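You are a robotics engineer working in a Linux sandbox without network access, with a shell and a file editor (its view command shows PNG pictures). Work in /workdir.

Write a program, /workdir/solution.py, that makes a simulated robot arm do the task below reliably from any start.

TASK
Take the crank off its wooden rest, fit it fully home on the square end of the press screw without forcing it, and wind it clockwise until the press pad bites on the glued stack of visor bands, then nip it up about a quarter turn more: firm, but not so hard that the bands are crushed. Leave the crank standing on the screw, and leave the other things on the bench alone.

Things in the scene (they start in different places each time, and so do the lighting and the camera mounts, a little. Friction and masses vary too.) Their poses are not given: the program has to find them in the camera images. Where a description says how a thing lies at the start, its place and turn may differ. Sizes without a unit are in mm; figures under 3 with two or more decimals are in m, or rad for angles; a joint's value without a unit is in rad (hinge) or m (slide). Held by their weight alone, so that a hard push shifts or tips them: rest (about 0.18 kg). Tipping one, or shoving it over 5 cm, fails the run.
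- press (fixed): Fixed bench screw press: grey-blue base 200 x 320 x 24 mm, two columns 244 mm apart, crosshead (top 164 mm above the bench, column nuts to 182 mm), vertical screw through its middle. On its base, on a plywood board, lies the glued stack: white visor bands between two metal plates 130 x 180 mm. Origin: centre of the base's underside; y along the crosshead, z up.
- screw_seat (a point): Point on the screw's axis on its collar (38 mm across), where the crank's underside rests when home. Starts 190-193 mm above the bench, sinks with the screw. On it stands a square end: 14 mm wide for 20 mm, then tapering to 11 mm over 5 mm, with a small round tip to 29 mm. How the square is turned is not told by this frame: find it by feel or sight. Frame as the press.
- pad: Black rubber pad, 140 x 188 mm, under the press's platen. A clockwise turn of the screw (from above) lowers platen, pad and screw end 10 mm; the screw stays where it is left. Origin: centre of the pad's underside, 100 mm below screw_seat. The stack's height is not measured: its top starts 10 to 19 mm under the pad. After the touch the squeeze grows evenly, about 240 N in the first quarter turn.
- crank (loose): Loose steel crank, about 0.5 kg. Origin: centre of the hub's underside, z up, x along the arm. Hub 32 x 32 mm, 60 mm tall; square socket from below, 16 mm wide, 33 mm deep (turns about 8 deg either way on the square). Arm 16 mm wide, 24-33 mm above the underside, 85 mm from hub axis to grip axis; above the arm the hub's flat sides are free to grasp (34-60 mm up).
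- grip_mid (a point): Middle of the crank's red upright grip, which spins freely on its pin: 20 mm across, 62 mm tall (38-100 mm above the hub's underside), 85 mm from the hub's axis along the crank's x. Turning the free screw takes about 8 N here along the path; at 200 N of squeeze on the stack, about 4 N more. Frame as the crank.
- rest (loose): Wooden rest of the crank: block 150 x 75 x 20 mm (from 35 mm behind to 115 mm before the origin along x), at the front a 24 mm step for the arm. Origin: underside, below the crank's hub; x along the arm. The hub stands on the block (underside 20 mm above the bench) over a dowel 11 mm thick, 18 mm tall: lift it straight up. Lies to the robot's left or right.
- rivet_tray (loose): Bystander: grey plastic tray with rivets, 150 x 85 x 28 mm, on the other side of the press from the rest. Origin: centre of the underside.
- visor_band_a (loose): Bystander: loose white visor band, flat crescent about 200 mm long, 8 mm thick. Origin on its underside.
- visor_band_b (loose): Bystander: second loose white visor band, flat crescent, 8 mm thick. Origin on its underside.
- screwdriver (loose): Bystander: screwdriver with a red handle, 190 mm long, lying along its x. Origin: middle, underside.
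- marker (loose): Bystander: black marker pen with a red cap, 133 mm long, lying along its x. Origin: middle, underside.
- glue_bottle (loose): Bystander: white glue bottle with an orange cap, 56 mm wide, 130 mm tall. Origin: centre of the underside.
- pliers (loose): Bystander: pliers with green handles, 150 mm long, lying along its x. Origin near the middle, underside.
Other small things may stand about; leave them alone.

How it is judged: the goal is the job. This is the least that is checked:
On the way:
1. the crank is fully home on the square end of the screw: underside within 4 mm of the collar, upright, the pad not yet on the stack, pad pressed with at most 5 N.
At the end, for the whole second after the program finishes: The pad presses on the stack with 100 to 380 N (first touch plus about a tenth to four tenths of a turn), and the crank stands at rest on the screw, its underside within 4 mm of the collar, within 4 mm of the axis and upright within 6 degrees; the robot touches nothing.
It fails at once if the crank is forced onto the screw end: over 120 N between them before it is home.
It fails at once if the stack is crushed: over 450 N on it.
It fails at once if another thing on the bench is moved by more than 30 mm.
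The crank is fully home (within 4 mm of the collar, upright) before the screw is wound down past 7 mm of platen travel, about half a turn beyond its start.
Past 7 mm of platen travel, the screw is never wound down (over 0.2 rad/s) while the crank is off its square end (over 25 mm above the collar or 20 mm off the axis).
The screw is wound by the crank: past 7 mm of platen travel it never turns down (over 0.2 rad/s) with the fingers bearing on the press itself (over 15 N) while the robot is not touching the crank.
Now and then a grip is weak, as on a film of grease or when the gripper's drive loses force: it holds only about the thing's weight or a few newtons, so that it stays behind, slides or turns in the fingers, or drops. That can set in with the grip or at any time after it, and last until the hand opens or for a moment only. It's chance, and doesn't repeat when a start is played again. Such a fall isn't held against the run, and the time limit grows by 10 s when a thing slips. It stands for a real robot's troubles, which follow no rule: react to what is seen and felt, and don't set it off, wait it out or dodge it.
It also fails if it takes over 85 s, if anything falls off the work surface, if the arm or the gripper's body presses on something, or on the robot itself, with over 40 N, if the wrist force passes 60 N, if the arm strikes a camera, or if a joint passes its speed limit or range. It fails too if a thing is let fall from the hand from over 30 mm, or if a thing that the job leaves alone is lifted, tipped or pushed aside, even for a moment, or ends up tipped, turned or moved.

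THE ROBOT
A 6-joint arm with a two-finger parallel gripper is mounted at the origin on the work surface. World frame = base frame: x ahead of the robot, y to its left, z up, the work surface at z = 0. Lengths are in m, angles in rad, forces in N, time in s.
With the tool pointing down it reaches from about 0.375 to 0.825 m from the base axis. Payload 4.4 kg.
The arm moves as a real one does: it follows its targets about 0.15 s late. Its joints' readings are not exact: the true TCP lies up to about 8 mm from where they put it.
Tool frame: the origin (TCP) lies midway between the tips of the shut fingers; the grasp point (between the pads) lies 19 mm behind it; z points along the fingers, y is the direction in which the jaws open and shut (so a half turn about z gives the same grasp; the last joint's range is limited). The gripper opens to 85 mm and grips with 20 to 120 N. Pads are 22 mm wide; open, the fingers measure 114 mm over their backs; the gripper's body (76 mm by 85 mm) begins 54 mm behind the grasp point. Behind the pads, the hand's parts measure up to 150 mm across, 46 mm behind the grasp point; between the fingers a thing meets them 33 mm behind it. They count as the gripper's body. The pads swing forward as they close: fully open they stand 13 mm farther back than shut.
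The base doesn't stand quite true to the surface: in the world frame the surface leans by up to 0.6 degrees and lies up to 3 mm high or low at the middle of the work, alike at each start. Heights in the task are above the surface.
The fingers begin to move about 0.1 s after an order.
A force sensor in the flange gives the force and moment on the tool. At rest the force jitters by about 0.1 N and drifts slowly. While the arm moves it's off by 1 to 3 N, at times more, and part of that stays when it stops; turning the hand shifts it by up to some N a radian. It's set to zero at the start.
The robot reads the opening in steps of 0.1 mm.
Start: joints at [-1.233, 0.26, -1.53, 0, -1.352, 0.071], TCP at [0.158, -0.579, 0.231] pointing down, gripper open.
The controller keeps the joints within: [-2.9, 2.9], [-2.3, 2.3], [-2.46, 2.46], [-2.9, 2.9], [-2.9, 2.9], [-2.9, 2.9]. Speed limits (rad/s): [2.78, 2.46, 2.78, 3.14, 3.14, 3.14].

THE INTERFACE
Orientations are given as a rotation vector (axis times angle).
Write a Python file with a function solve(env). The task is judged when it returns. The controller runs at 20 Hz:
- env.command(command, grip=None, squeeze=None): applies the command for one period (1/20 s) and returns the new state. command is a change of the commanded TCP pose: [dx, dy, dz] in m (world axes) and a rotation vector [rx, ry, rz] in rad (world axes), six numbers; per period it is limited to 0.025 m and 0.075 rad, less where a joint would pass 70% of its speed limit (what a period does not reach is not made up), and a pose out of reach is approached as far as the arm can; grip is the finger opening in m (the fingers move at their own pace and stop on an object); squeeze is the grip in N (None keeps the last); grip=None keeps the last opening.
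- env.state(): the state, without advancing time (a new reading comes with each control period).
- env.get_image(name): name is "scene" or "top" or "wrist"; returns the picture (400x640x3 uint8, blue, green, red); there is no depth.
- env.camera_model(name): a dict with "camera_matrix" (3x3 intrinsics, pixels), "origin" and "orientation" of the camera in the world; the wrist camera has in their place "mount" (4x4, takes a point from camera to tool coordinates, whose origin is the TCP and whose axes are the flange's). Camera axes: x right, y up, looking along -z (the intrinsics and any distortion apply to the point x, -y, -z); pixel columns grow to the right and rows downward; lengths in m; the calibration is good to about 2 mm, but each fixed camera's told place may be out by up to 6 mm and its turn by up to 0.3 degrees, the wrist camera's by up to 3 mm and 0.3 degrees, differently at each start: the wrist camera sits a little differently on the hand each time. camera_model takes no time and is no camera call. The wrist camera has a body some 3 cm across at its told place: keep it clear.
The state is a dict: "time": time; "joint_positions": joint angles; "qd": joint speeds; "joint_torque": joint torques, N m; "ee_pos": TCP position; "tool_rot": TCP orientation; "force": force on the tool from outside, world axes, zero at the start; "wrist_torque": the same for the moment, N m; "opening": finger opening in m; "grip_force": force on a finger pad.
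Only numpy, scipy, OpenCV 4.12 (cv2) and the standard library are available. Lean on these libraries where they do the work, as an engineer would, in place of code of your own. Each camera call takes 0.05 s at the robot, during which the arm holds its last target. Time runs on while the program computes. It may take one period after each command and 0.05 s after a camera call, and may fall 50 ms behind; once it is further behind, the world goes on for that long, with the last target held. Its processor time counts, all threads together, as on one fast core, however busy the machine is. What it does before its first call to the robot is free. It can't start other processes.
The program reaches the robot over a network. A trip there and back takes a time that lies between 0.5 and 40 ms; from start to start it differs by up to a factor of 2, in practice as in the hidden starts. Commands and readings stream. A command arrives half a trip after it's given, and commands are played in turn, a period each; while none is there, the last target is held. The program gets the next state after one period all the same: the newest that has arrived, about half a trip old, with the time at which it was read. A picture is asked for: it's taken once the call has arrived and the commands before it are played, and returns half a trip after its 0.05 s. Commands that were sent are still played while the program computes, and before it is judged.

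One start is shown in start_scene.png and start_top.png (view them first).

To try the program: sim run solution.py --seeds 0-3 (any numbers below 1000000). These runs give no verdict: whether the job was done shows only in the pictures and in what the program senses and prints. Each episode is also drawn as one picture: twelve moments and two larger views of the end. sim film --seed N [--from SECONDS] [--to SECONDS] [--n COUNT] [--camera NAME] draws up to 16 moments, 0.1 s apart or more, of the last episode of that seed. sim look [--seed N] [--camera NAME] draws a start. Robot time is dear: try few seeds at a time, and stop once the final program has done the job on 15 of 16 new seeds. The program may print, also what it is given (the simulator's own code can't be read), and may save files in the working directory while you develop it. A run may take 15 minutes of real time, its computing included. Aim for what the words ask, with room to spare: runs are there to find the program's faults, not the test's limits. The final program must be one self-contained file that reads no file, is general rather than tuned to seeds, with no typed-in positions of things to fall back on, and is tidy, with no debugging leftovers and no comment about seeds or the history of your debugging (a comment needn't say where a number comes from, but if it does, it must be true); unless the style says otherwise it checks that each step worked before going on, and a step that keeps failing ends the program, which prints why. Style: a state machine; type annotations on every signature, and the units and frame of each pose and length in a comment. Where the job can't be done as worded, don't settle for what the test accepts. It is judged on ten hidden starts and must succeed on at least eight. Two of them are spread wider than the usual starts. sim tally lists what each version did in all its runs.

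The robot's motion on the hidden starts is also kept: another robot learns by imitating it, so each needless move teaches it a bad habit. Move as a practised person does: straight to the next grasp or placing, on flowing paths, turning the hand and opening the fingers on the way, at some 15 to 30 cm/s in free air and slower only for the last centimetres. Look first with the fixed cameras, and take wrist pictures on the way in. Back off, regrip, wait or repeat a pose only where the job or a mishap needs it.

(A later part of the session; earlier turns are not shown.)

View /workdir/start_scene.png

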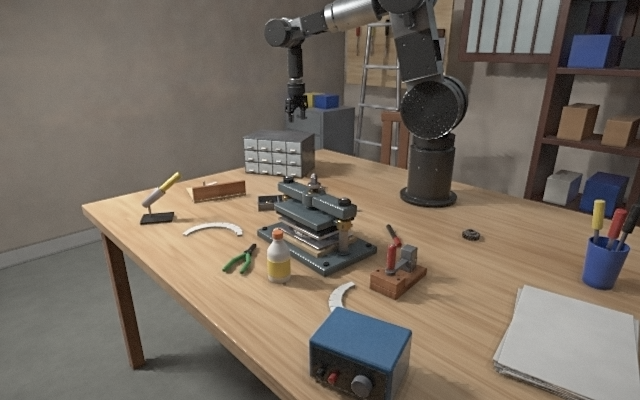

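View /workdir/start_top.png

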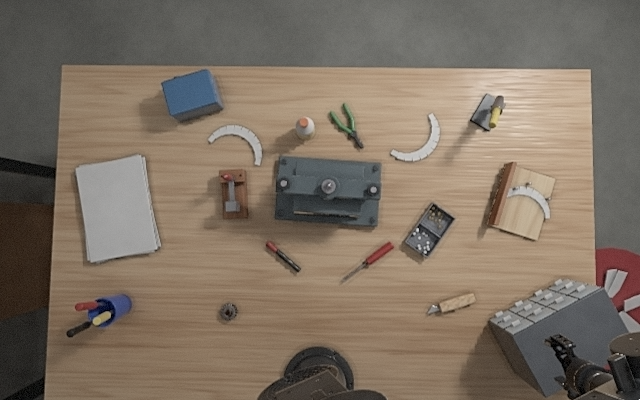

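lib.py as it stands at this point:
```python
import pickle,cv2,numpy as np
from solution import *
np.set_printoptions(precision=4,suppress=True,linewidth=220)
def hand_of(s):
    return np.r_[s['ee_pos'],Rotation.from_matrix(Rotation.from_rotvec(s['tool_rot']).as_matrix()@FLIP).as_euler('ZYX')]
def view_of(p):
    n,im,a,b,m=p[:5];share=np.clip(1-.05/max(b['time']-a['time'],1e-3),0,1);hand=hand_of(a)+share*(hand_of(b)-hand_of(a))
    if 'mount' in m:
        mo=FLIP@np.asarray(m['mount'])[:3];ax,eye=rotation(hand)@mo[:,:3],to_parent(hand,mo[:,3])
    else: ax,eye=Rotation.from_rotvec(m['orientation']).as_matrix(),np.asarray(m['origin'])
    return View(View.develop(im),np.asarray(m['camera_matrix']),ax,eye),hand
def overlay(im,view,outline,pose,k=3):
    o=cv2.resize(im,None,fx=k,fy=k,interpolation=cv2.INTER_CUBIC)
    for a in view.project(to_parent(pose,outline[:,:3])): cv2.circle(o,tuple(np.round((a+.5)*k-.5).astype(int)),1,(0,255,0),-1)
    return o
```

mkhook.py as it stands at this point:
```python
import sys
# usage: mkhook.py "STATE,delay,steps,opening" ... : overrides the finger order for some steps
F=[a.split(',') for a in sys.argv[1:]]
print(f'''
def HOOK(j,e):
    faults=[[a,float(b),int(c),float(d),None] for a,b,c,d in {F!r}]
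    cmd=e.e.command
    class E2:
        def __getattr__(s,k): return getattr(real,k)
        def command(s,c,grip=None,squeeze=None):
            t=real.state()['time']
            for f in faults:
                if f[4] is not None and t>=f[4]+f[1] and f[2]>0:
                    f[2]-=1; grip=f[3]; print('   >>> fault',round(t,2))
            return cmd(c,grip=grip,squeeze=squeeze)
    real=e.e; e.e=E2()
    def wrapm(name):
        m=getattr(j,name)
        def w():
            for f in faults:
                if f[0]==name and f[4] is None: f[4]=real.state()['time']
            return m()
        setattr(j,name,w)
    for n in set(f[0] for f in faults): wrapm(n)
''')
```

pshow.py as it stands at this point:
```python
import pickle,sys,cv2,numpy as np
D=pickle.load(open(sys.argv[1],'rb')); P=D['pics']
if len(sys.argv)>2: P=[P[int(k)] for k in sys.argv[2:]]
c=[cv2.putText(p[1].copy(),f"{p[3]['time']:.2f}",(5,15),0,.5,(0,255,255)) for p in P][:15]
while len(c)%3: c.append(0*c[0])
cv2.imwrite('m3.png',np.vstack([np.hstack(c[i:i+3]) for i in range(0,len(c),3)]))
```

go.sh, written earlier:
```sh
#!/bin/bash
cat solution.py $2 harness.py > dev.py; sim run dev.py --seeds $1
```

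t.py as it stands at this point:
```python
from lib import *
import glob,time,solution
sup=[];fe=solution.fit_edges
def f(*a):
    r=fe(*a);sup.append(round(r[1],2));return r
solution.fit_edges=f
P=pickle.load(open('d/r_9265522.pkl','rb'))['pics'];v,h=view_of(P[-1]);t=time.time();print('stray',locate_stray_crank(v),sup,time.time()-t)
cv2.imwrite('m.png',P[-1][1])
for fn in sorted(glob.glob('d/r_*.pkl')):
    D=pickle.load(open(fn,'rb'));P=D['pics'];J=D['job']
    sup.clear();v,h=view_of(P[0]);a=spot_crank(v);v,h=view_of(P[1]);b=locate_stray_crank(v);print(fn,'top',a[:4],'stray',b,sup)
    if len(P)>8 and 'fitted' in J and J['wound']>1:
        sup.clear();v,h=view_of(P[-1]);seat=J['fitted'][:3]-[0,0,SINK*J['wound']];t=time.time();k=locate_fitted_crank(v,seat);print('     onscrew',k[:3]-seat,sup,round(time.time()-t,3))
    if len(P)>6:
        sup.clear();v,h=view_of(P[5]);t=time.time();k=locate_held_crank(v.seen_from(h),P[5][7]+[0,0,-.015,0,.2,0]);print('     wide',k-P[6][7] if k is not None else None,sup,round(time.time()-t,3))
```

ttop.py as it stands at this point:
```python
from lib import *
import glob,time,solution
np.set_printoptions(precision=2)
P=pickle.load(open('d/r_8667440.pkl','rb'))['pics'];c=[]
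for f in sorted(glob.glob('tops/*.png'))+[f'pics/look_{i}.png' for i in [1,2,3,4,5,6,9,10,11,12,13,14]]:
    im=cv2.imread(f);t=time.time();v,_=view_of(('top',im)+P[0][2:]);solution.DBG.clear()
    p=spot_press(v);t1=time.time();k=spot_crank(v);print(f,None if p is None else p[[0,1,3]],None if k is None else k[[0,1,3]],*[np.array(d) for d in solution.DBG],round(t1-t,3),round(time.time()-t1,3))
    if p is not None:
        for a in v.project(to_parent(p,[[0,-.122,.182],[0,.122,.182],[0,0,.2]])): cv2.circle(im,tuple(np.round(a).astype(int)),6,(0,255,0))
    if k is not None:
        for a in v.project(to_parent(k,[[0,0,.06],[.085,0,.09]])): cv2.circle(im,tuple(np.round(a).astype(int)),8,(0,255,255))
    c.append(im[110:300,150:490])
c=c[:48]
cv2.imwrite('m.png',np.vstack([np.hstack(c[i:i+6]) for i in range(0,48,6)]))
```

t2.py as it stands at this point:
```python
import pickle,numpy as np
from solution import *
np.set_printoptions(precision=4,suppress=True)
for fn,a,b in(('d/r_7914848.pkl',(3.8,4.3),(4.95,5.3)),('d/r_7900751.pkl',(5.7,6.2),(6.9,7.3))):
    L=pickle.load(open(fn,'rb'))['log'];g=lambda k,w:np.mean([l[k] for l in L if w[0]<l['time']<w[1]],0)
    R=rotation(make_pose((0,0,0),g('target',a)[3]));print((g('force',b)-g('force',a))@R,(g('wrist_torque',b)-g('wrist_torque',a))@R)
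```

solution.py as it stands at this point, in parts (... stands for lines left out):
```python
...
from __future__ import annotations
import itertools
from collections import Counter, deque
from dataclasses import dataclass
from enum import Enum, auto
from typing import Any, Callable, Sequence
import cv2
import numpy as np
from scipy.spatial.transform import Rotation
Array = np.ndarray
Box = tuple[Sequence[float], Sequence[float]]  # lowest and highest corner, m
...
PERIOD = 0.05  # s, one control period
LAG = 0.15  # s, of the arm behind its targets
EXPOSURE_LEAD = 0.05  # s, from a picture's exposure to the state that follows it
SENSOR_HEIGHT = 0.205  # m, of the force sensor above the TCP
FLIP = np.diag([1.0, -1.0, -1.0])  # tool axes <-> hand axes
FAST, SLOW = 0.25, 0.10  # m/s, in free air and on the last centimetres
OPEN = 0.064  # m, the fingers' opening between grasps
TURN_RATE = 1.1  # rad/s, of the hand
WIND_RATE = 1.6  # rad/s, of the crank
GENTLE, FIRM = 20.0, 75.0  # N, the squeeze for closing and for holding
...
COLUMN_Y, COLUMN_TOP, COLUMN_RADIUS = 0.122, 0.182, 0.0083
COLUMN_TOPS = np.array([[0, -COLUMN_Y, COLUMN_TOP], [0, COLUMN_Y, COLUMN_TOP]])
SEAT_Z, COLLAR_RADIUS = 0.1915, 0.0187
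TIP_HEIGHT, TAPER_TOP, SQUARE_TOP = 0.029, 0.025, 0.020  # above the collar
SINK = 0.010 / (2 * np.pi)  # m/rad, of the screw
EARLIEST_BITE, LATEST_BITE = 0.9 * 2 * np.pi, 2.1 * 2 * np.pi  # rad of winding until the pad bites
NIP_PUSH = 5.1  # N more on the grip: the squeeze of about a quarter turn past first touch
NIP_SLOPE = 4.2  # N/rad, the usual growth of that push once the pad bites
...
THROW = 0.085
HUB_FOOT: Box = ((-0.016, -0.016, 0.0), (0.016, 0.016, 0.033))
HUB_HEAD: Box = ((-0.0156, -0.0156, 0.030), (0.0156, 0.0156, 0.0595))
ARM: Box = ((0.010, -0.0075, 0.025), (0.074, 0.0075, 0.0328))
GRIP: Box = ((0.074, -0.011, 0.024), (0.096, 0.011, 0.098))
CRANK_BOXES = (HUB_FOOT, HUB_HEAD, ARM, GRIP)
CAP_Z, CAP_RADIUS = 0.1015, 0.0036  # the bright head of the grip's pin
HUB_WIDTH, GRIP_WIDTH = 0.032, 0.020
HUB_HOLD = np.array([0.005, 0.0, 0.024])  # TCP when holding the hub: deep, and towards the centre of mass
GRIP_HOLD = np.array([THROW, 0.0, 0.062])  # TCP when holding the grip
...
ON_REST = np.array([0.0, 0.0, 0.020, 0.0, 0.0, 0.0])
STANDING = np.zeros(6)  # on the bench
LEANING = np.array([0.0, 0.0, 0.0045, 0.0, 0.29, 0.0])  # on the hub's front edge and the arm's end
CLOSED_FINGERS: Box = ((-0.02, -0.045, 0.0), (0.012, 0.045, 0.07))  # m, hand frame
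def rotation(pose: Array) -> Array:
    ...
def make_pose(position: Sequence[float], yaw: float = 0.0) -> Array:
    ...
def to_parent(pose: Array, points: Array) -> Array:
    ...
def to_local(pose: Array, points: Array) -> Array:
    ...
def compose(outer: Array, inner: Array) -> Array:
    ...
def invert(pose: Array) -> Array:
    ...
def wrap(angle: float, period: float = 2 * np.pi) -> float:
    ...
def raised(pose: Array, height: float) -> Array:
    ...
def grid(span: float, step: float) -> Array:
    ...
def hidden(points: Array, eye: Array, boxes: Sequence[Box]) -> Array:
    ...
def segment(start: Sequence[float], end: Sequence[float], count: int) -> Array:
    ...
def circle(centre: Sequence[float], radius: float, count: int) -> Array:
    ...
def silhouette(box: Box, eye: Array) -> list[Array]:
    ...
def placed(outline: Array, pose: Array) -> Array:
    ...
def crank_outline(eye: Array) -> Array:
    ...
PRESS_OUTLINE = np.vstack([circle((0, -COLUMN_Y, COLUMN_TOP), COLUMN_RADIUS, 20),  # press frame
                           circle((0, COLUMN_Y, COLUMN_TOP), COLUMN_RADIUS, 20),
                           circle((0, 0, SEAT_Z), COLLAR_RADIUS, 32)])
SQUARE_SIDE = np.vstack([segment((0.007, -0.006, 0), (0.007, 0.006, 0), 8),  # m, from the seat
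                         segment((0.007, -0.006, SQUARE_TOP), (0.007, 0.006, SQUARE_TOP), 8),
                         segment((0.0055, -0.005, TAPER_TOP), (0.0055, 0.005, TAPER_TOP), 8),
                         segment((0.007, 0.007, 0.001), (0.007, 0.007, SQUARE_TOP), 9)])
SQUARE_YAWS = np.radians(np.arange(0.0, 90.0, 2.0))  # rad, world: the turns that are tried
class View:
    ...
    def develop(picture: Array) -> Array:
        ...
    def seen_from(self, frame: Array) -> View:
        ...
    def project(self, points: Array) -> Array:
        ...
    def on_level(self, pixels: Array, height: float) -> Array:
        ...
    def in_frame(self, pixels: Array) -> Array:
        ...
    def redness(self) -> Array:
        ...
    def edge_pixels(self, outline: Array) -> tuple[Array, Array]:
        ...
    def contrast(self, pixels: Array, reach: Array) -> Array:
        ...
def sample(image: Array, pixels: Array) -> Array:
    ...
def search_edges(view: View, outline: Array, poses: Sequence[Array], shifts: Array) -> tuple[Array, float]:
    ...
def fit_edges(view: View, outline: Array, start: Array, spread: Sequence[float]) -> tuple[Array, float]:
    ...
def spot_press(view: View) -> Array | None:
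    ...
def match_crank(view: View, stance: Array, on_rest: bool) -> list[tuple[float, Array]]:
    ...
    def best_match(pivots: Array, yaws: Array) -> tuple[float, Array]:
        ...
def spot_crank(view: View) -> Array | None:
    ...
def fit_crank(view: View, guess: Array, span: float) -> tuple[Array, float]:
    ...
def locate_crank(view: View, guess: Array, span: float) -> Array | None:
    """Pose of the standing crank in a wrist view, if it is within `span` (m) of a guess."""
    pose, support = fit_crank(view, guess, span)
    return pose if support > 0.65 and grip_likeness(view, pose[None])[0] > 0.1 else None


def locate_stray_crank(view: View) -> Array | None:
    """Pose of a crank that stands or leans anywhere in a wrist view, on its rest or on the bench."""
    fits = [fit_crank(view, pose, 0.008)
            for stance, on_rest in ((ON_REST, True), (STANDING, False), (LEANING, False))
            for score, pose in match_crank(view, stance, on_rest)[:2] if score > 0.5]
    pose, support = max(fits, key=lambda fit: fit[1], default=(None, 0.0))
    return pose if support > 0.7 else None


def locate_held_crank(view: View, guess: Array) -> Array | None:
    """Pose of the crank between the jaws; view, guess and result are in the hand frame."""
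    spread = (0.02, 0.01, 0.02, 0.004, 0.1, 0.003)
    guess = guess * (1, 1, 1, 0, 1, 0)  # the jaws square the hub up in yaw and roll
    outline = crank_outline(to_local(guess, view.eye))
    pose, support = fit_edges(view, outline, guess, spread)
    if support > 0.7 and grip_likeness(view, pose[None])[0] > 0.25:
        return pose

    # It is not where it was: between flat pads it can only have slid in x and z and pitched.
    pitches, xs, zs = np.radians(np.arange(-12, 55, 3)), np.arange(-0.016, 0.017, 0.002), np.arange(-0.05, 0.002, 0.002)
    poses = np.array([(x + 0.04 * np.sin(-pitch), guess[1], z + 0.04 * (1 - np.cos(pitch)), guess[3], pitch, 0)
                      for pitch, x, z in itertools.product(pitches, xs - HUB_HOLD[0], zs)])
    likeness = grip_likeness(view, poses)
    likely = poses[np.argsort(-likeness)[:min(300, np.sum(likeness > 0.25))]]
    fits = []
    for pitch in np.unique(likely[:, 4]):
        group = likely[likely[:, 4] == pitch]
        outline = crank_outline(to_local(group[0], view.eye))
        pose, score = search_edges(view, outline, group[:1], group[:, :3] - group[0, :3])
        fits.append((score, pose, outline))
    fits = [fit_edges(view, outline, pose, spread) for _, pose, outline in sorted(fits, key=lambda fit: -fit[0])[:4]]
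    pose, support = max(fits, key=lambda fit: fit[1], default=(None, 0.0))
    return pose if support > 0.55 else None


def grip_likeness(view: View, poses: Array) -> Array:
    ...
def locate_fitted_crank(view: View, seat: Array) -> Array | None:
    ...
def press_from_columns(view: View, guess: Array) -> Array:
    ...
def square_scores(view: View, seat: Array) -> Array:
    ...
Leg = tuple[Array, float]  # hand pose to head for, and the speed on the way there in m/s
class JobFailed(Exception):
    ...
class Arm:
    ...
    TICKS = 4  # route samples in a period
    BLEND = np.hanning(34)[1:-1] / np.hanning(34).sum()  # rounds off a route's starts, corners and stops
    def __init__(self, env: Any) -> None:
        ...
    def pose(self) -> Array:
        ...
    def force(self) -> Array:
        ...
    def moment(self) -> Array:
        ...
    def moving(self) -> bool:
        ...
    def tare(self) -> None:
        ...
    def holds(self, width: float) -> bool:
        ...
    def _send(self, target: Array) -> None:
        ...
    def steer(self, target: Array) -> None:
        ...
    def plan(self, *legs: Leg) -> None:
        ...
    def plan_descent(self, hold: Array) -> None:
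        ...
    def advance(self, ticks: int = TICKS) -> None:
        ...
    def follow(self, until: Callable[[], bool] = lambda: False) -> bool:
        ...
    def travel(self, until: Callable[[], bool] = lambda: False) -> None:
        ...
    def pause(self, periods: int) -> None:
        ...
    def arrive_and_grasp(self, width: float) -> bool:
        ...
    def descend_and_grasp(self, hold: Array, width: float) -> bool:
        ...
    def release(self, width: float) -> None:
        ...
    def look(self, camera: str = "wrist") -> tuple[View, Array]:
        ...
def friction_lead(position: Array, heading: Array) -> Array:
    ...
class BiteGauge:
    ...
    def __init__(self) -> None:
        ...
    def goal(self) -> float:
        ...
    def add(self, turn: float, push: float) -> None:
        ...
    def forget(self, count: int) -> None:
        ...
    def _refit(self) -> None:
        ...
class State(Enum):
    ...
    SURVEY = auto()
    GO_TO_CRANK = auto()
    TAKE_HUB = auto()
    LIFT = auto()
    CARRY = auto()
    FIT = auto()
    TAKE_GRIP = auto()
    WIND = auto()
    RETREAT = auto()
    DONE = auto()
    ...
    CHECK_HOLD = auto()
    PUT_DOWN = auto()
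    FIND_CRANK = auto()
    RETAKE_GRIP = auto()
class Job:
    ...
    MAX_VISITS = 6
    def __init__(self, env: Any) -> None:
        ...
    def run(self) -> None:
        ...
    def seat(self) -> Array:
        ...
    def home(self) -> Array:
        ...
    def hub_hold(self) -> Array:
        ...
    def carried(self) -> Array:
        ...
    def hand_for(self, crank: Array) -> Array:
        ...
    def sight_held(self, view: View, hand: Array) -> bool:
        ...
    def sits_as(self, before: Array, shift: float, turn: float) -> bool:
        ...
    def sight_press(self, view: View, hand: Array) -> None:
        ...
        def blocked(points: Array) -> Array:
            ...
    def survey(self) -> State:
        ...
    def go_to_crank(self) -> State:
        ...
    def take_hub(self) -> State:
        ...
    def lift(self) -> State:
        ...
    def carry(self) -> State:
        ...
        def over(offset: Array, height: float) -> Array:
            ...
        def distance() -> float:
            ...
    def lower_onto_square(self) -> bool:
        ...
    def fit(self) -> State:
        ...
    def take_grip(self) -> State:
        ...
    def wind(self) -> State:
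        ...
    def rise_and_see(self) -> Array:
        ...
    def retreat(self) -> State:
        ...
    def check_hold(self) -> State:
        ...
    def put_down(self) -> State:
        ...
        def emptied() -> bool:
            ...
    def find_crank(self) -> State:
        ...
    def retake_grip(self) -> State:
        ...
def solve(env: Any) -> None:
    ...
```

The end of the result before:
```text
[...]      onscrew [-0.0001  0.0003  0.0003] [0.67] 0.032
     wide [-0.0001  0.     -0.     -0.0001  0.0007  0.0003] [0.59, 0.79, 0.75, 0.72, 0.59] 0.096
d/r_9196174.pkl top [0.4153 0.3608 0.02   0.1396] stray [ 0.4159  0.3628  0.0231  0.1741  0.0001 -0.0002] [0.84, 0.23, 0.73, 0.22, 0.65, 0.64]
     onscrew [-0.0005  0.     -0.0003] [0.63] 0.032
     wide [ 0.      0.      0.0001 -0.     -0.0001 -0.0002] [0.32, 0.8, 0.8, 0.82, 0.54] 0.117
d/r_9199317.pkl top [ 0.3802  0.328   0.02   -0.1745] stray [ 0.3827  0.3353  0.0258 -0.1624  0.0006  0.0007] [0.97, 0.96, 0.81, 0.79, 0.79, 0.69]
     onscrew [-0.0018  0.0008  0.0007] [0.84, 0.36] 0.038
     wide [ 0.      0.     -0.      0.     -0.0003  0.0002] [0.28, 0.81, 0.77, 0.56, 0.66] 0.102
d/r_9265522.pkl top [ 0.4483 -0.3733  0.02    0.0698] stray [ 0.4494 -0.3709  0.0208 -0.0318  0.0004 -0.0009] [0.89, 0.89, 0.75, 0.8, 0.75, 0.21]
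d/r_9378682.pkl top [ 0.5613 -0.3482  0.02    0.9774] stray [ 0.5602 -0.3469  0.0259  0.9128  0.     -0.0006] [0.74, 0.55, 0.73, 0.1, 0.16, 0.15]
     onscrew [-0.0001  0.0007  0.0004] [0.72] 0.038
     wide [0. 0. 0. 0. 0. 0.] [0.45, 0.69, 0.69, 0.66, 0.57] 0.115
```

```bash
cd /workdir; cat > t.py <<'E'
from lib import *
import glob,time,solution
np.set_printoptions(precision=3)
def cands(v):
    out=[]
    for n,(stance,on) in enumerate(((ON_REST,True),(STANDING,False),(LEANING,False))):
        for score,pose in match_crank(v,stance,on)[:2]:
            if score>.5:
                p,sup=fit_crank(v,pose,.008);o=crank_outline(to_local(p,v.eye));px,nn=v.edge_pixels(placed(o,p))
                c=v.contrast(px,nn).clip(0,1.5).mean()
                out.append((n,round(float(score),2),round(sup,2),round(float(c),2),round(float(grip_likeness(v,p[None])[0]),2),p))
    return out
P=pickle.load(open('d/r_9265522.pkl','rb'))['pics'];v,h=view_of(P[-1]);c=[]
for k in cands(v):
    print(k)
    if k[2]>.5: c.append(overlay(P[-1][1],v,crank_outline(to_local(k[5],v.eye)),k[5],5)[200:1100,1700:2150])
cv2.imwrite('m.png',np.hstack(c))
for fn in ['d/r_8455939.pkl','d/r_8667440.pkl','d/r_9185586.pkl','d/r_7900751.pkl']:
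    v,h=view_of(pickle.load(open(fn,'rb'))['pics'][1]);print(fn)
    for k in cands(v):
        if k[2]>.5:print(k)
E
python3 t.py
```

View /workdir/m.png

```text
(0, 0.92, 0.66, 1.03, -0.12, array([ 0.535, -0.251,  0.016, -0.2  ,  0.   , -0.001]))
(0, 0.79, 0.23, 0.43, -0.16, array([ 0.633, -0.142,  0.017, -3.086, -0.   ,  0.   ]))
(1, 0.96, 0.63, 1.08, -0.09, array([ 0.533, -0.252, -0.009, -0.215, -0.   ,  0.001]))
(1, 0.82, 0.2, 0.45, 0.11, array([ 0.632, -0.141,  0.009, -3.037, -0.   ,  0.   ]))
(2, 0.94, 0.74, 1.32, 0.31, array([ 0.526, -0.246,  0.026, -0.26 ,  0.298,  0.016]))
(2, 0.83, 0.16, 0.28, 0.04, array([ 0.634, -0.444, -0.   , -2.385,  0.313, -0.004]))
d/r_8455939.pkl
(0, 0.96, 0.85, 1.12, 0.5, array([ 0.561,  0.23 ,  0.022,  0.02 , -0.   , -0.001]))
(0, 0.96, 0.84, 1.12, 0.5, array([ 0.561,  0.23 ,  0.022,  0.02 , -0.   , -0.001]))
(1, 0.94, 0.8, 1.03, -0.29, array([ 0.555,  0.229,  0.007,  0.026, -0.001,  0.001]))
(1, 0.94, 0.76, 1.03, -0.29, array([ 0.555,  0.229,  0.007,  0.026, -0.001,  0.001]))
(2, 0.88, 0.74, 1.15, 0.49, array([0.539, 0.229, 0.001, 0.026, 0.25 , 0.006]))
(2, 0.88, 0.89, 1.1, -0.26, array([0.542, 0.231, 0.015, 0.007, 0.281, 0.029]))
d/r_8667440.pkl
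(0, 0.97, 0.75, 1.27, 0.46, array([ 0.416,  0.363,  0.023,  0.176, -0.   , -0.   ]))
(1, 0.9, 0.77, 1.2, -0.28, array([ 0.409,  0.361,  0.007,  0.195, -0.   ,  0.   ]))
(2, 0.91, 0.67, 1.1, 0.46, array([ 0.385,  0.354, -0.007,  0.214,  0.315, -0.017]))
d/r_9185586.pkl
(0, 0.97, 0.7, 1.23, 0.52, array([ 0.56 , -0.347,  0.026,  0.913,  0.   , -0.001]))
(1, 0.89, 0.73, 1.19, -0.22, array([ 0.558, -0.352,  0.007,  0.914, -0.   , -0.001]))
d/r_7900751.pkl
(0, 0.96, 0.87, 1.27, 0.52, array([ 0.363,  0.264,  0.023,  0.212,  0.   , -0.001]))
(1, 0.91, 0.85, 1.18, -0.27, array([ 0.357,  0.263,  0.01 ,  0.193, -0.001, -0.   ]))
(2, 0.89, 0.84, 1.21, -0.25, array([0.34 , 0.26 , 0.018, 0.201, 0.332, 0.029]))
```

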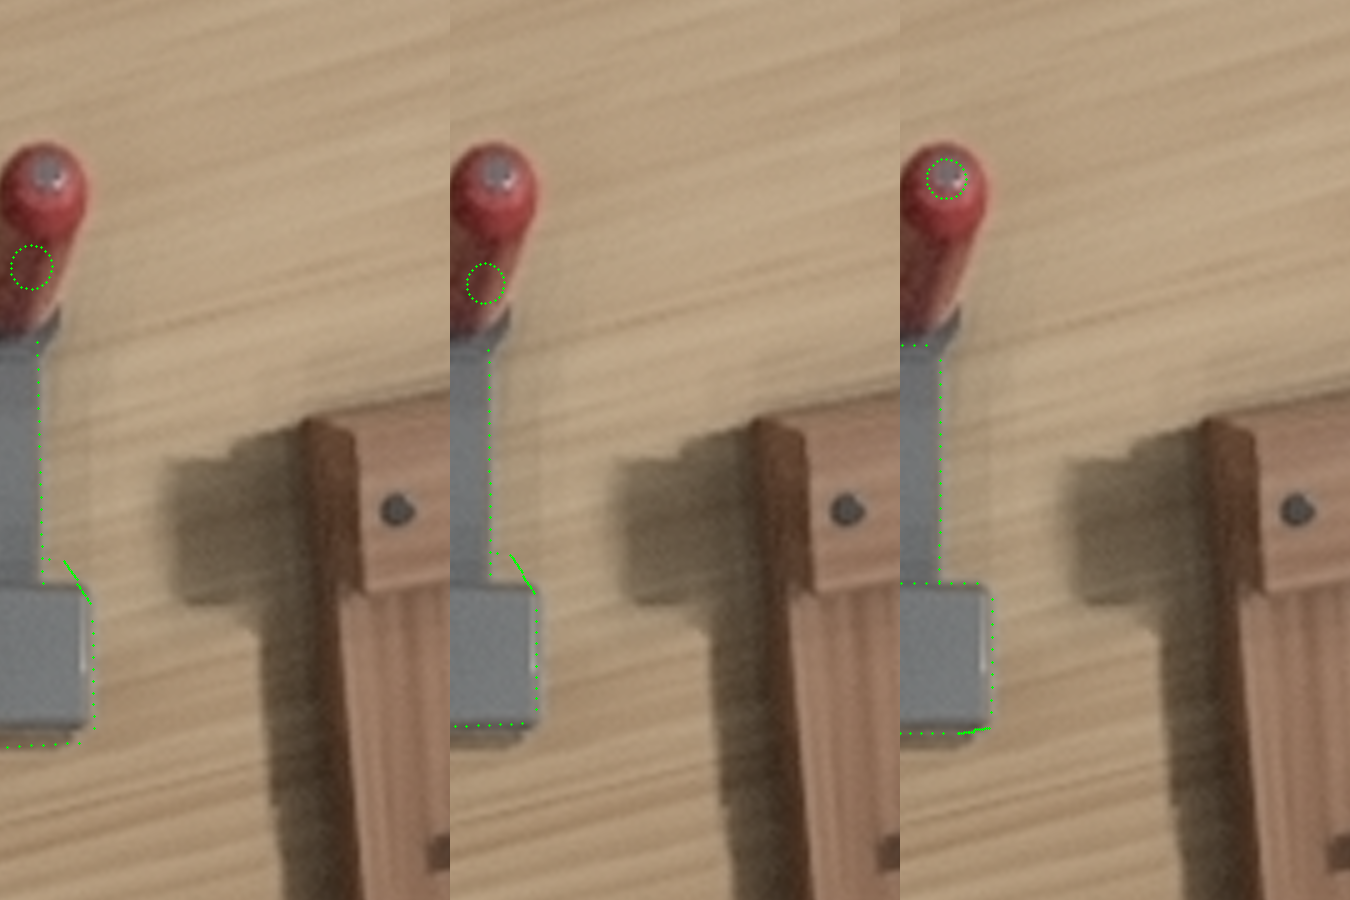

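```bash
cd /workdir; cat > t.py <<'E'
from lib import *
P=pickle.load(open('d/r_9265522.pkl','rb'))['pics'];v,h=view_of(P[-1]);c=[]
for pitch in (.25,.3,.35,.4,.45):
  st=LEANING.copy();st[4]=pitch;g=match_crank(v,st,False)[0][1];o=crank_outline(to_local(g,v.eye))
  p,_=search_edges(v,o,[g+make_pose((0,0,0),t) for t in(-.06,0,.06)],grid(.01,.001))
  p,s=fit_edges(v,o,p,(.02,.02,.002,.1,.1,.02));print(p,s,grip_likeness(v,p[None]));c.append(overlay(P[-1][1],v,o,p,5)[250:1100,1560:1900])
cv2.imwrite('m.png',np.hstack(c))
E
python3 t.py
```

View /workdir/m.png

```text
[ 0.5219 -0.2488  0.0064 -0.224   0.2794 -0.0106] 0.773972602739726 [-0.1238]
[ 0.5221 -0.2488  0.0065 -0.2252  0.277  -0.0103] 0.8125 [-0.1196]
[ 0.5197 -0.2487  0.007  -0.217   0.3163 -0.0084] 0.6736111111111112 [-0.1353]
[ 0.5177 -0.249   0.0068 -0.2088  0.3576 -0.0123] 0.7482517482517482 [-0.1579]
[ 0.5151 -0.2477  0.0059 -0.2191  0.4046 -0.0087] 0.7446808510638298 [-0.1433]
```

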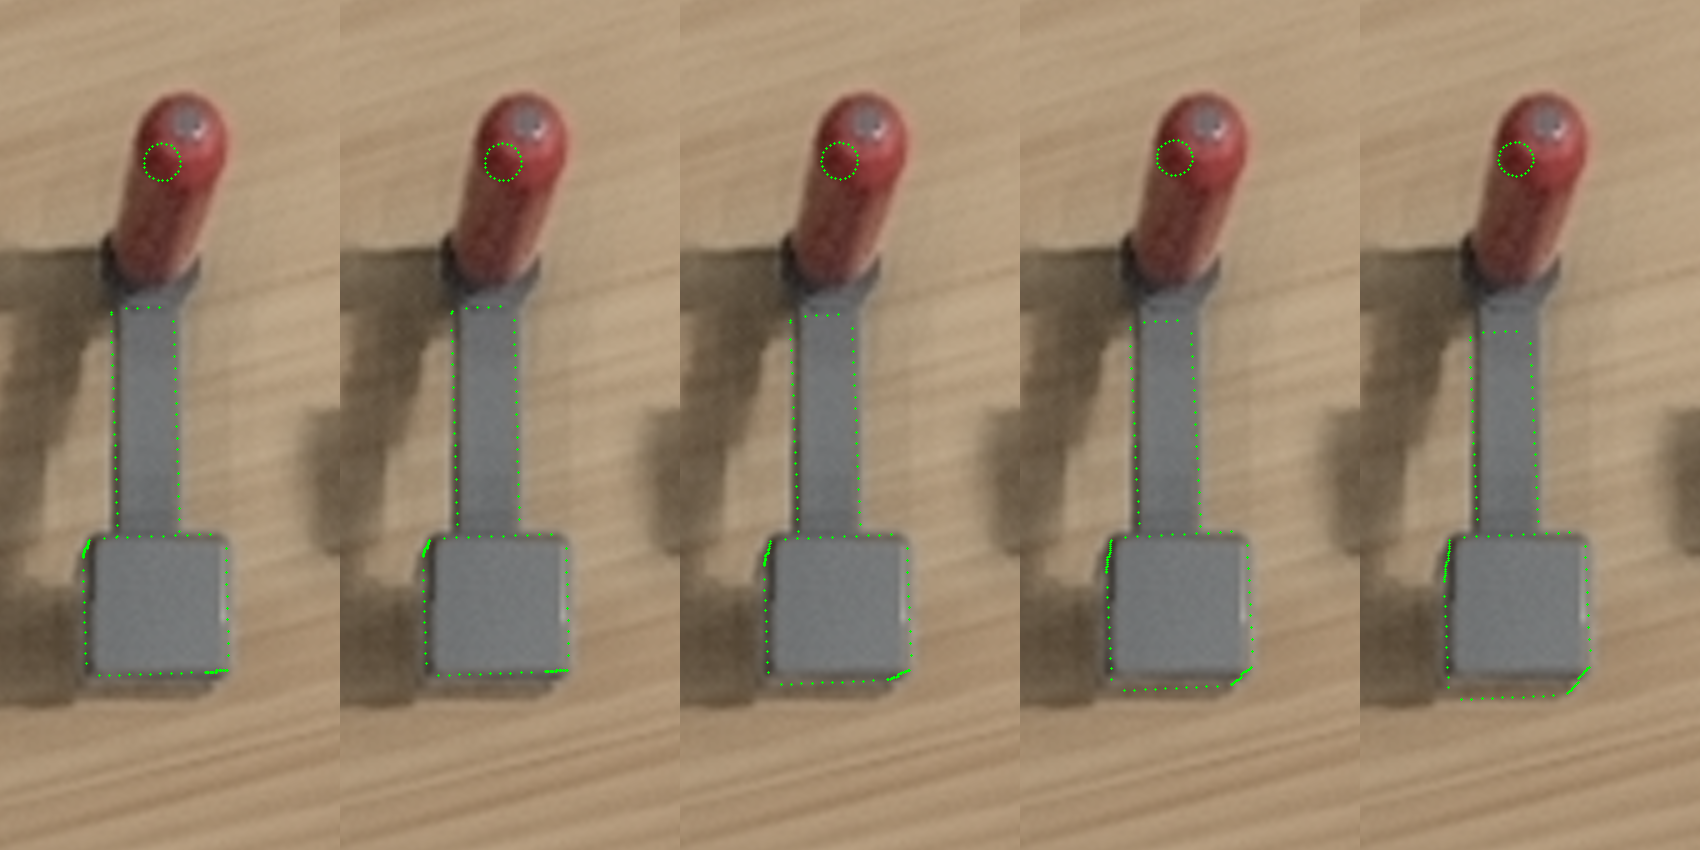

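```bash
cd /workdir; python3 - <<'E'
s=open('solution.py').read()
i=s.index("    fits = [fit_crank(view, pose, 0.008)");j=s.index("def locate_held_crank")
s=s[:i]+'''    found = []
    for stance, on_rest in ((ON_REST, True), (STANDING, False), (LEANING, False)):
        for score, guess in match_crank(view, stance, on_rest)[:2]:
            pose, support = fit_crank(view, guess, 0.008)
            likeness = grip_likeness(view, pose[None])[0]
            if support > 0.55 and likeness > 0.1:
                found.append((2 * score + support + likeness, pose))
    return max(found, key=lambda match: match[0], default=(0.0, None))[1]


'''+s[j:]
s=s.replace("pose if support > 0.65 and grip_likeness","pose if support > 0.55 and grip_likeness")
open('solution.py','w').write(s)
E
(python3 mkhook.py carry,0.7,4,0.04; echo VERB=True) > h.py; ./go.sh 10 h.py;  (python3 mkhook.py lift,0.0,11,0.035; echo VERB=True) > h.py; ./go.sh 9 h.py
```

```text
seed 10: ran (9.78 s, 0.58 s of it while the program computed)
  peaks (forces smoothed over 0.04 s; joint_speed as a share of its limit): {'wrist_N': 9.75, 'joint_speed': 0.24}
  printed:
      0.0 s  SURVEY
      0.1 s  GO_TO_CRANK
      1.8 s  TAKE_HUB
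          crank [ 0.4495 -0.3709  0.0218 -0.032  -0.     -0.0012] [0.9]
          crank [ 0.448  -0.3723  0.0214 -0.0436  0.0016 -0.004 ] [0.87]
      3.4 s  LIFT
          held [-0.0079  0.0014 -0.0262 -0.0106  0.023   0.0023] [0.71]
      4.2 s  CARRY
       >>> fault 4.88
       >>> fault 4.93
       >>> fault 4.98
       >>> fault 5.03
          held None [0.31, 0.37, 0.51, 0.36, 0.36]
      5.2 s  CHECK_HOLD
      5.8 s  FIND_CRANK
          onscrew None []
          stray None [0.68, 0.42, 0.72, 0.44, 0.73, 0.1]
          onscrew None []
          stray None [0.49, 0.38, 0.55, 0.4, 0.64, 0.18]
    Stopped: the crank has fallen and is not seen standing anywhere it can be grasped
    LOG d/r_9697927.pkl squares [] min support {}
       held [-0.0079  0.0014 -0.0262 -0.0106  0.023   0.0023] fitted-home [-0.658  -0.     -0.1915  0.1725] bite 2.1 slope 4.2 level 0.0
seed 10 drawn, picture: /workdir/pics/film_21_10.png
1 run
seed 9: stopped at 7.69 s: the force at the wrist passed 60 N (7.69 s, 0.06 s of it while the program computed)
  peaks (forces smoothed over 0.04 s; joint_speed as a share of its limit): {'wrist_N': 62.12, 'joint_speed': 0.15}
  printed:
      0.0 s  SURVEY
      0.1 s  GO_TO_CRANK
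      2.0 s  TAKE_HUB
          crank [ 0.4711 -0.3286  0.0225 -0.238  -0.     -0.0007] [0.82]
          crank [ 0.47   -0.3287  0.0221 -0.2559  0.0014 -0.0022] [0.81]
      3.6 s  LIFT
       >>> fault 3.6
       >>> fault 3.65
       >>> fault 3.7
       >>> fault 3.75
       >>> fault 3.8
       >>> fault 3.85
       >>> fault 3.9
       >>> fault 3.95
       >>> fault 4.0
       >>> fault 4.05
       >>> fault 4.1
          held [-0.0044  0.     -0.0426 -0.0025 -0.008  -0.0008] [0.45, 0.74, 0.73, 0.77, 0.66]
      4.4 s  CHECK_HOLD
          held [-0.0076 -0.0023 -0.0532 -0.0027  0.0253 -0.0008] [0.78]
          held [-0.0078 -0.0022 -0.0533 -0.0026  0.0278 -0.0001] [0.73]
      5.0 s  PUT_DOWN
    LOG d/r_9720114.pkl squares [] min support {}
       held [-0.0078 -0.0022 -0.0533 -0.0026  0.0278 -0.0001] fitted-home [-0.596  -0.03   -0.1915  0.    ] bite 2.1 slope 4.2 level 0.0
seed 9 drawn, picture: /workdir/pics/film_22_9.png
1 run
```

```bash
cd /workdir; python3 pshow.py d/r_9697927.pkl 3 4 5 6 7; cp m3.png m4.png; python3 pshow.py d/r_9720114.pkl 3 4 5; cat > t.py <<'E'
from lib import *
np.set_printoptions(precision=1)
D=pickle.load(open('d/r_9720114.pkl','rb'));c=D['job']['crank'];R=rotation(c)
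for l in D['log']:
    if l['time']>3.5: print(round(l['time'],2),1e3*(l['ee_pos']-c[:3])@R,1e3*(l['target'][:3]-c[:3])@R,(l['force']-l['zero'])@R,round(l['opening']*1e3,1),round(l['grip_force'],1))
E
python3 t.py
```

View /workdir/m4.png

View /workdir/m3.png

```text
3.55 [ 5.5 -0.5 25.1] [ 5. -0. 24.] [ 0.7 -3.7  1.5] 32.3 1.8
3.6 [ 5.5 -0.4 25.2] [ 5. -0. 24.] [ 1.4  0.2 10.3] 31.8 21.0
3.65 [ 5.5 -0.4 25.2] [ 5. -0. 24.] [1.3 0.  7.3] 31.8 20.6
3.7 [ 5.5 -0.4 25.2] [ 5.2 -0.1 24.2] [ 1.3 -0.2  7.3] 31.8 20.6
3.75 [ 5.4 -0.4 25.1] [ 5.7 -0.2 24.8] [-0.  -0.4  0.2] 34.5 0.0
3.8 [ 5.4 -0.4 25.1] [ 6.5 -0.6 26. ] [ 0.2 -0.2 -0. ] 35.0 0.0
3.85 [ 5.4 -0.4 25.1] [ 7.6 -1.  28.1] [ 0.3 -0.4 -0.1] 35.0 0.0
3.9 [ 5.4 -0.4 25.1] [ 8.6 -1.3 31.1] [ 0.3 -0.2 -0.2] 35.0 0.0
3.95 [ 5.4 -0.4 25.1] [ 9.3 -1.6 34.7] [ 0.2 -0.3 -0. ] 35.0 0.0
4.0 [ 4.8 -0.2 25.4] [ 9.5 -1.7 39.2] [ 0.5  0.4 -0.4] 35.0 0.0
4.05 [ 3.7  0.1 26.5] [ 9.2 -1.6 44.6] [-0.6  0.4 -0.3] 35.0 0.0
4.1 [ 3.7  0.  28.6] [ 8.7 -1.4 51.2] [-0.1 -0.7 -1.2] 35.0 0.0
4.15 [ 4.2 -0.4 32.1] [ 7.9 -1.1 58.9] [-0.   0.2 -0.4] 35.0 0.0
4.2 [ 4.6 -0.7 37.1] [ 7.  -0.8 67.4] [-0.3  0.  -0.5] 35.0 0.0
4.25 [ 4.9 -0.9 43.9] [ 5.6 -0.4 83.5] [ 0.5 -0.6 -0.9] 35.0 0.0
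4.37 [ 4.4 -0.8 66.2] [  5.   -0.2 100.1] [-1.2  0.9 -5.7] 29.6 76.1
4.42 [ 5.1 -1.  76.8] [  5.   -0.2 100.1] [ 0.1  1.1 -5.1] 29.6 76.1
4.47 [ 5.4 -1.1 87.2] [  5.   -0.2 100.1] [-0.6  1.1 -4.3] 29.6 76.1
4.52 [ 6.6 -1.5 96.3] [  5.   -0.2 100.1] [-0.6  0.2 -3.3] 29.6 76.2
4.57 [  8.2  -2.  102.7] [  5.   -0.2 100.1] [ 0.1 -0.3 -2.8] 29.6 76.2
4.68 [  8.2  -2.  106.1] [  5.   -0.2 100.1] [ 0.1 -0.6 -4.2] 29.6 76.2
4.73 [  7.5  -1.8 105.4] [  5.   -0.2 100.1] [ 0.2 -0.9 -4.7] 29.6 76.2
4.78 [  6.9  -1.6 104.3] [  5.   -0.2 100.1] [-0.2 -0.4 -4.6] 29.6 76.2
4.89 [  5.8  -1.3 101.7] [  5.   -0.2 100.1] [-0.   0.4 -4.3] 29.6 76.2
4.94 [  5.4  -1.2 100.9] [  5.   -0.2 100.1] [-0.3 -0.2 -4.7] 29.6 76.2
4.99 [  5.2  -1.1 100.4] [  5.   -0.2 100.1] [-0.2 -0.1 -5. ] 29.6 76.2
5.04 [  5.2  -1.1 100.2] [  5.   -0.2 100.1] [-0.2 -0.5 -4.8] 29.6 76.2
5.09 [  5.2  -1.1 100.2] [  5.   -0.2 100.1] [ 0.3 -0.3 -4.7] 29.6 76.2
5.14 [  5.2  -1.1 100.2] [  5.2  -0.  100.1] [-0.2  0.1 -4.6] 29.6 76.2
5.19 [  5.2  -1.1 100.2] [  5.6   0.3 100.1] [-0.1 -0.4 -4.5] 29.6 76.2
5.24 [  5.2  -1.1 100.2] [  6.2   0.8 100.1] [ 0.1 -0.2 -4.7] 29.6 76.2
5.29 [  5.2  -1.1 100.2] [  6.8   1.3 100.1] [-0.3 -0.5 -4.6] 29.6 76.2
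5.34 [  5.2  -1.1 100.2] [  7.3   1.7 100.1] [ 0.  -0.4 -4.9] 29.6 76.2
5.39 [  5.2  -1.1 100.2] [  7.6   2.  100.1] [ 0.3 -0.4 -4.8] 29.6 76.2
5.44 [  5.3  -0.7 100.2] [  7.7   2.  100.1] [ 0.  -0.4 -5. ] 29.6 76.2
5.49 [  5.4  -0.  100.1] [  7.7   2.  100.1] [-0.3 -0.7 -5.1] 29.6 76.2
5.54 [  5.4   0.7 100.1] [  7.7   2.  100.1] [ 0.   0.2 -0.1] 29.6 76.2
5.59 [  6.    1.1 100.2] [  7.7   2.  100.1] [-0.  -0.1  0.1] 29.6 76.2
5.64 [  6.6   1.4 100.3] [ 7.7  2.  99.8] [-0.1  0.5  0. ] 29.6 76.2
5.69 [  7.1   1.5 100.4] [ 7.7  2.  99.3] [ 0.1 -0.1 -0.2] 29.6 76.2
5.74 [  7.2   1.6 100.4] [ 7.7  2.  98.5] [0.3 0.2 0.1] 29.6 76.2
5.79 [  7.2   1.7 100.2] [ 7.7  2.  97.4] [ 0.3  0.3 -0.5] 29.6 76.2
5.84 [ 7.1  1.7 99.9] [ 7.7  2.  96.2] [ 0.1  0.1 -0.2] 29.6 76.2
5.89 [ 7.   1.8 99.6] [ 7.7  2.  95. ] [-0.  -0.4 -0.5] 29.6 76.2
5.94 [ 6.8  1.9 99.1] [ 7.7  2.  93.7] [-0.1  0.3 -0. ] 29.6 76.1
5.99 [ 7.   1.9 98.4] [ 7.7  2.  92.5] [-0.6  0.9  0.1] 29.6 76.1
6.04 [ 8.   1.6 97.5] [ 7.7  2.1 91.2] [0.4 0.3 0.2] 29.6 76.1
6.09 [ 8.9  1.3 96.6] [ 7.7  2.1 90. ] [0.6 0.5 0.7] 29.6 76.1
6.14 [ 9.6  1.2 95.6] [ 7.7  2.1 88.7] [0.1 0.4 0.1] 29.6 76.1
6.19 [10.2  1.  94.6] [ 7.7  2.1 87.5] [-0.1  0.7 -0.2] 29.6 76.1
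6.24 [10.8  0.9 93.6] [ 7.7  2.1 86.2] [ 0.4 -0.2  0.2] 29.6 76.2
6.29 [10.7  0.9 92.2] [ 7.7  2.1 85. ] [-0.1  0.2  0.3] 29.6 76.2
6.34 [10.2  1.  90.4] [ 7.7  2.1 83.7] [-0.2  0.1 -0.1] 29.6 76.1
6.39 [ 9.4  1.3 88.5] [ 7.7  2.1 82.5] [-0.4  0.3 -0.2] 29.6 76.1
6.44 [ 8.6  1.5 86.6] [ 7.7  2.1 81.2] [-0.2 -0.1 -0.2] 29.6 76.1
6.49 [ 8.1  1.6 85. ] [ 7.7  2.1 80. ] [0.7 0.9 0.3] 29.6 76.1
6.54 [ 7.9  1.7 83.5] [ 7.7  2.1 78.7] [0.1 0.9 0. ] 29.6 76.1
6.59 [ 7.9  1.7 82.2] [ 7.7  2.1 77.5] [-0.5  0.9  0.2] 29.6 76.1
6.64 [ 8.   1.7 81. ] [ 7.7  2.1 76.2] [-0.1  0.6  0.3] 29.6 76.1
6.69 [ 8.1  1.7 79.8] [ 7.7  2.1 75. ] [ 0.2  0.2 -0.1] 29.6 76.1
6.74 [ 8.1  1.7 78.6] [ 7.7  2.1 73.7] [-0.2  0.1  0.1] 29.6 76.1
6.79 [ 8.1  1.7 77.3] [ 7.7  2.1 72.5] [-0.   0.3  1.5] 29.6 69.7
6.84 [ 8.   1.7 76. ] [ 7.7  2.1 71.2] [0.  0.1 0.8] 29.0 77.7
6.89 [ 8.   1.7 74.7] [ 7.7  2.1 70. ] [0.1 0.1 0. ] 29.0 77.7
6.94 [ 7.9  1.7 73.3] [ 7.7  2.1 68.7] [ 0.1 -0.6  0.4] 29.0 77.7
6.99 [ 7.8  1.7 72. ] [ 7.7  2.1 67.5] [-0.7 -0.2  0.4] 29.0 77.7
7.04 [ 7.8  1.7 70.8] [ 7.7  2.1 66.2] [-0.4 -0.   0.1] 29.0 77.7
7.09 [ 7.9  1.7 69.6] [ 7.7  2.1 65. ] [0.2 0.3 0.3] 29.0 77.7
7.14 [ 7.9  1.7 68.3] [ 7.7  2.1 63.7] [-0.1  0.1  0.2] 29.0 77.7
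7.19 [ 7.9  1.7 67.1] [ 7.7  2.1 62.5] [ 0.6 -0.1 -0.1] 29.0 77.7
7.24 [ 7.9  1.8 65.8] [ 7.7  2.1 61.2] [-0.2  0.6 -0.4] 29.0 77.7
7.29 [ 7.9  1.8 64.6] [ 7.7  2.1 60. ] [ 0.2  0.2 -0. ] 29.0 77.7
7.34 [ 7.9  1.8 63.3] [ 7.7  2.1 58.7] [ 0.2 -0.1  0.6] 29.0 77.7
7.39 [ 7.9  1.8 62.1] [ 7.7  2.1 57.5] [-0.4  0.   0.5] 29.0 77.7
7.44 [ 7.9  1.8 60.8] [ 7.7  2.1 56.2] [-0.4  0.2  0.1] 29.0 77.7
7.49 [ 7.9  1.8 59.6] [ 7.7  2.1 55. ] [-1.1 -0.2  0.6] 29.0 77.7
7.54 [ 7.9  1.8 58.3] [ 7.7  2.1 53.7] [-1.  -0.   2.3] 29.0 77.9
7.59 [ 7.9  1.8 57.1] [ 7.7  2.1 52.5] [-1.6 -0.1  4.1] 29.0 78.1
7.64 [ 8.   1.7 56.3] [ 7.7  2.1 51.2] [-8.5  2.1 51.8] 29.0 83.5
```

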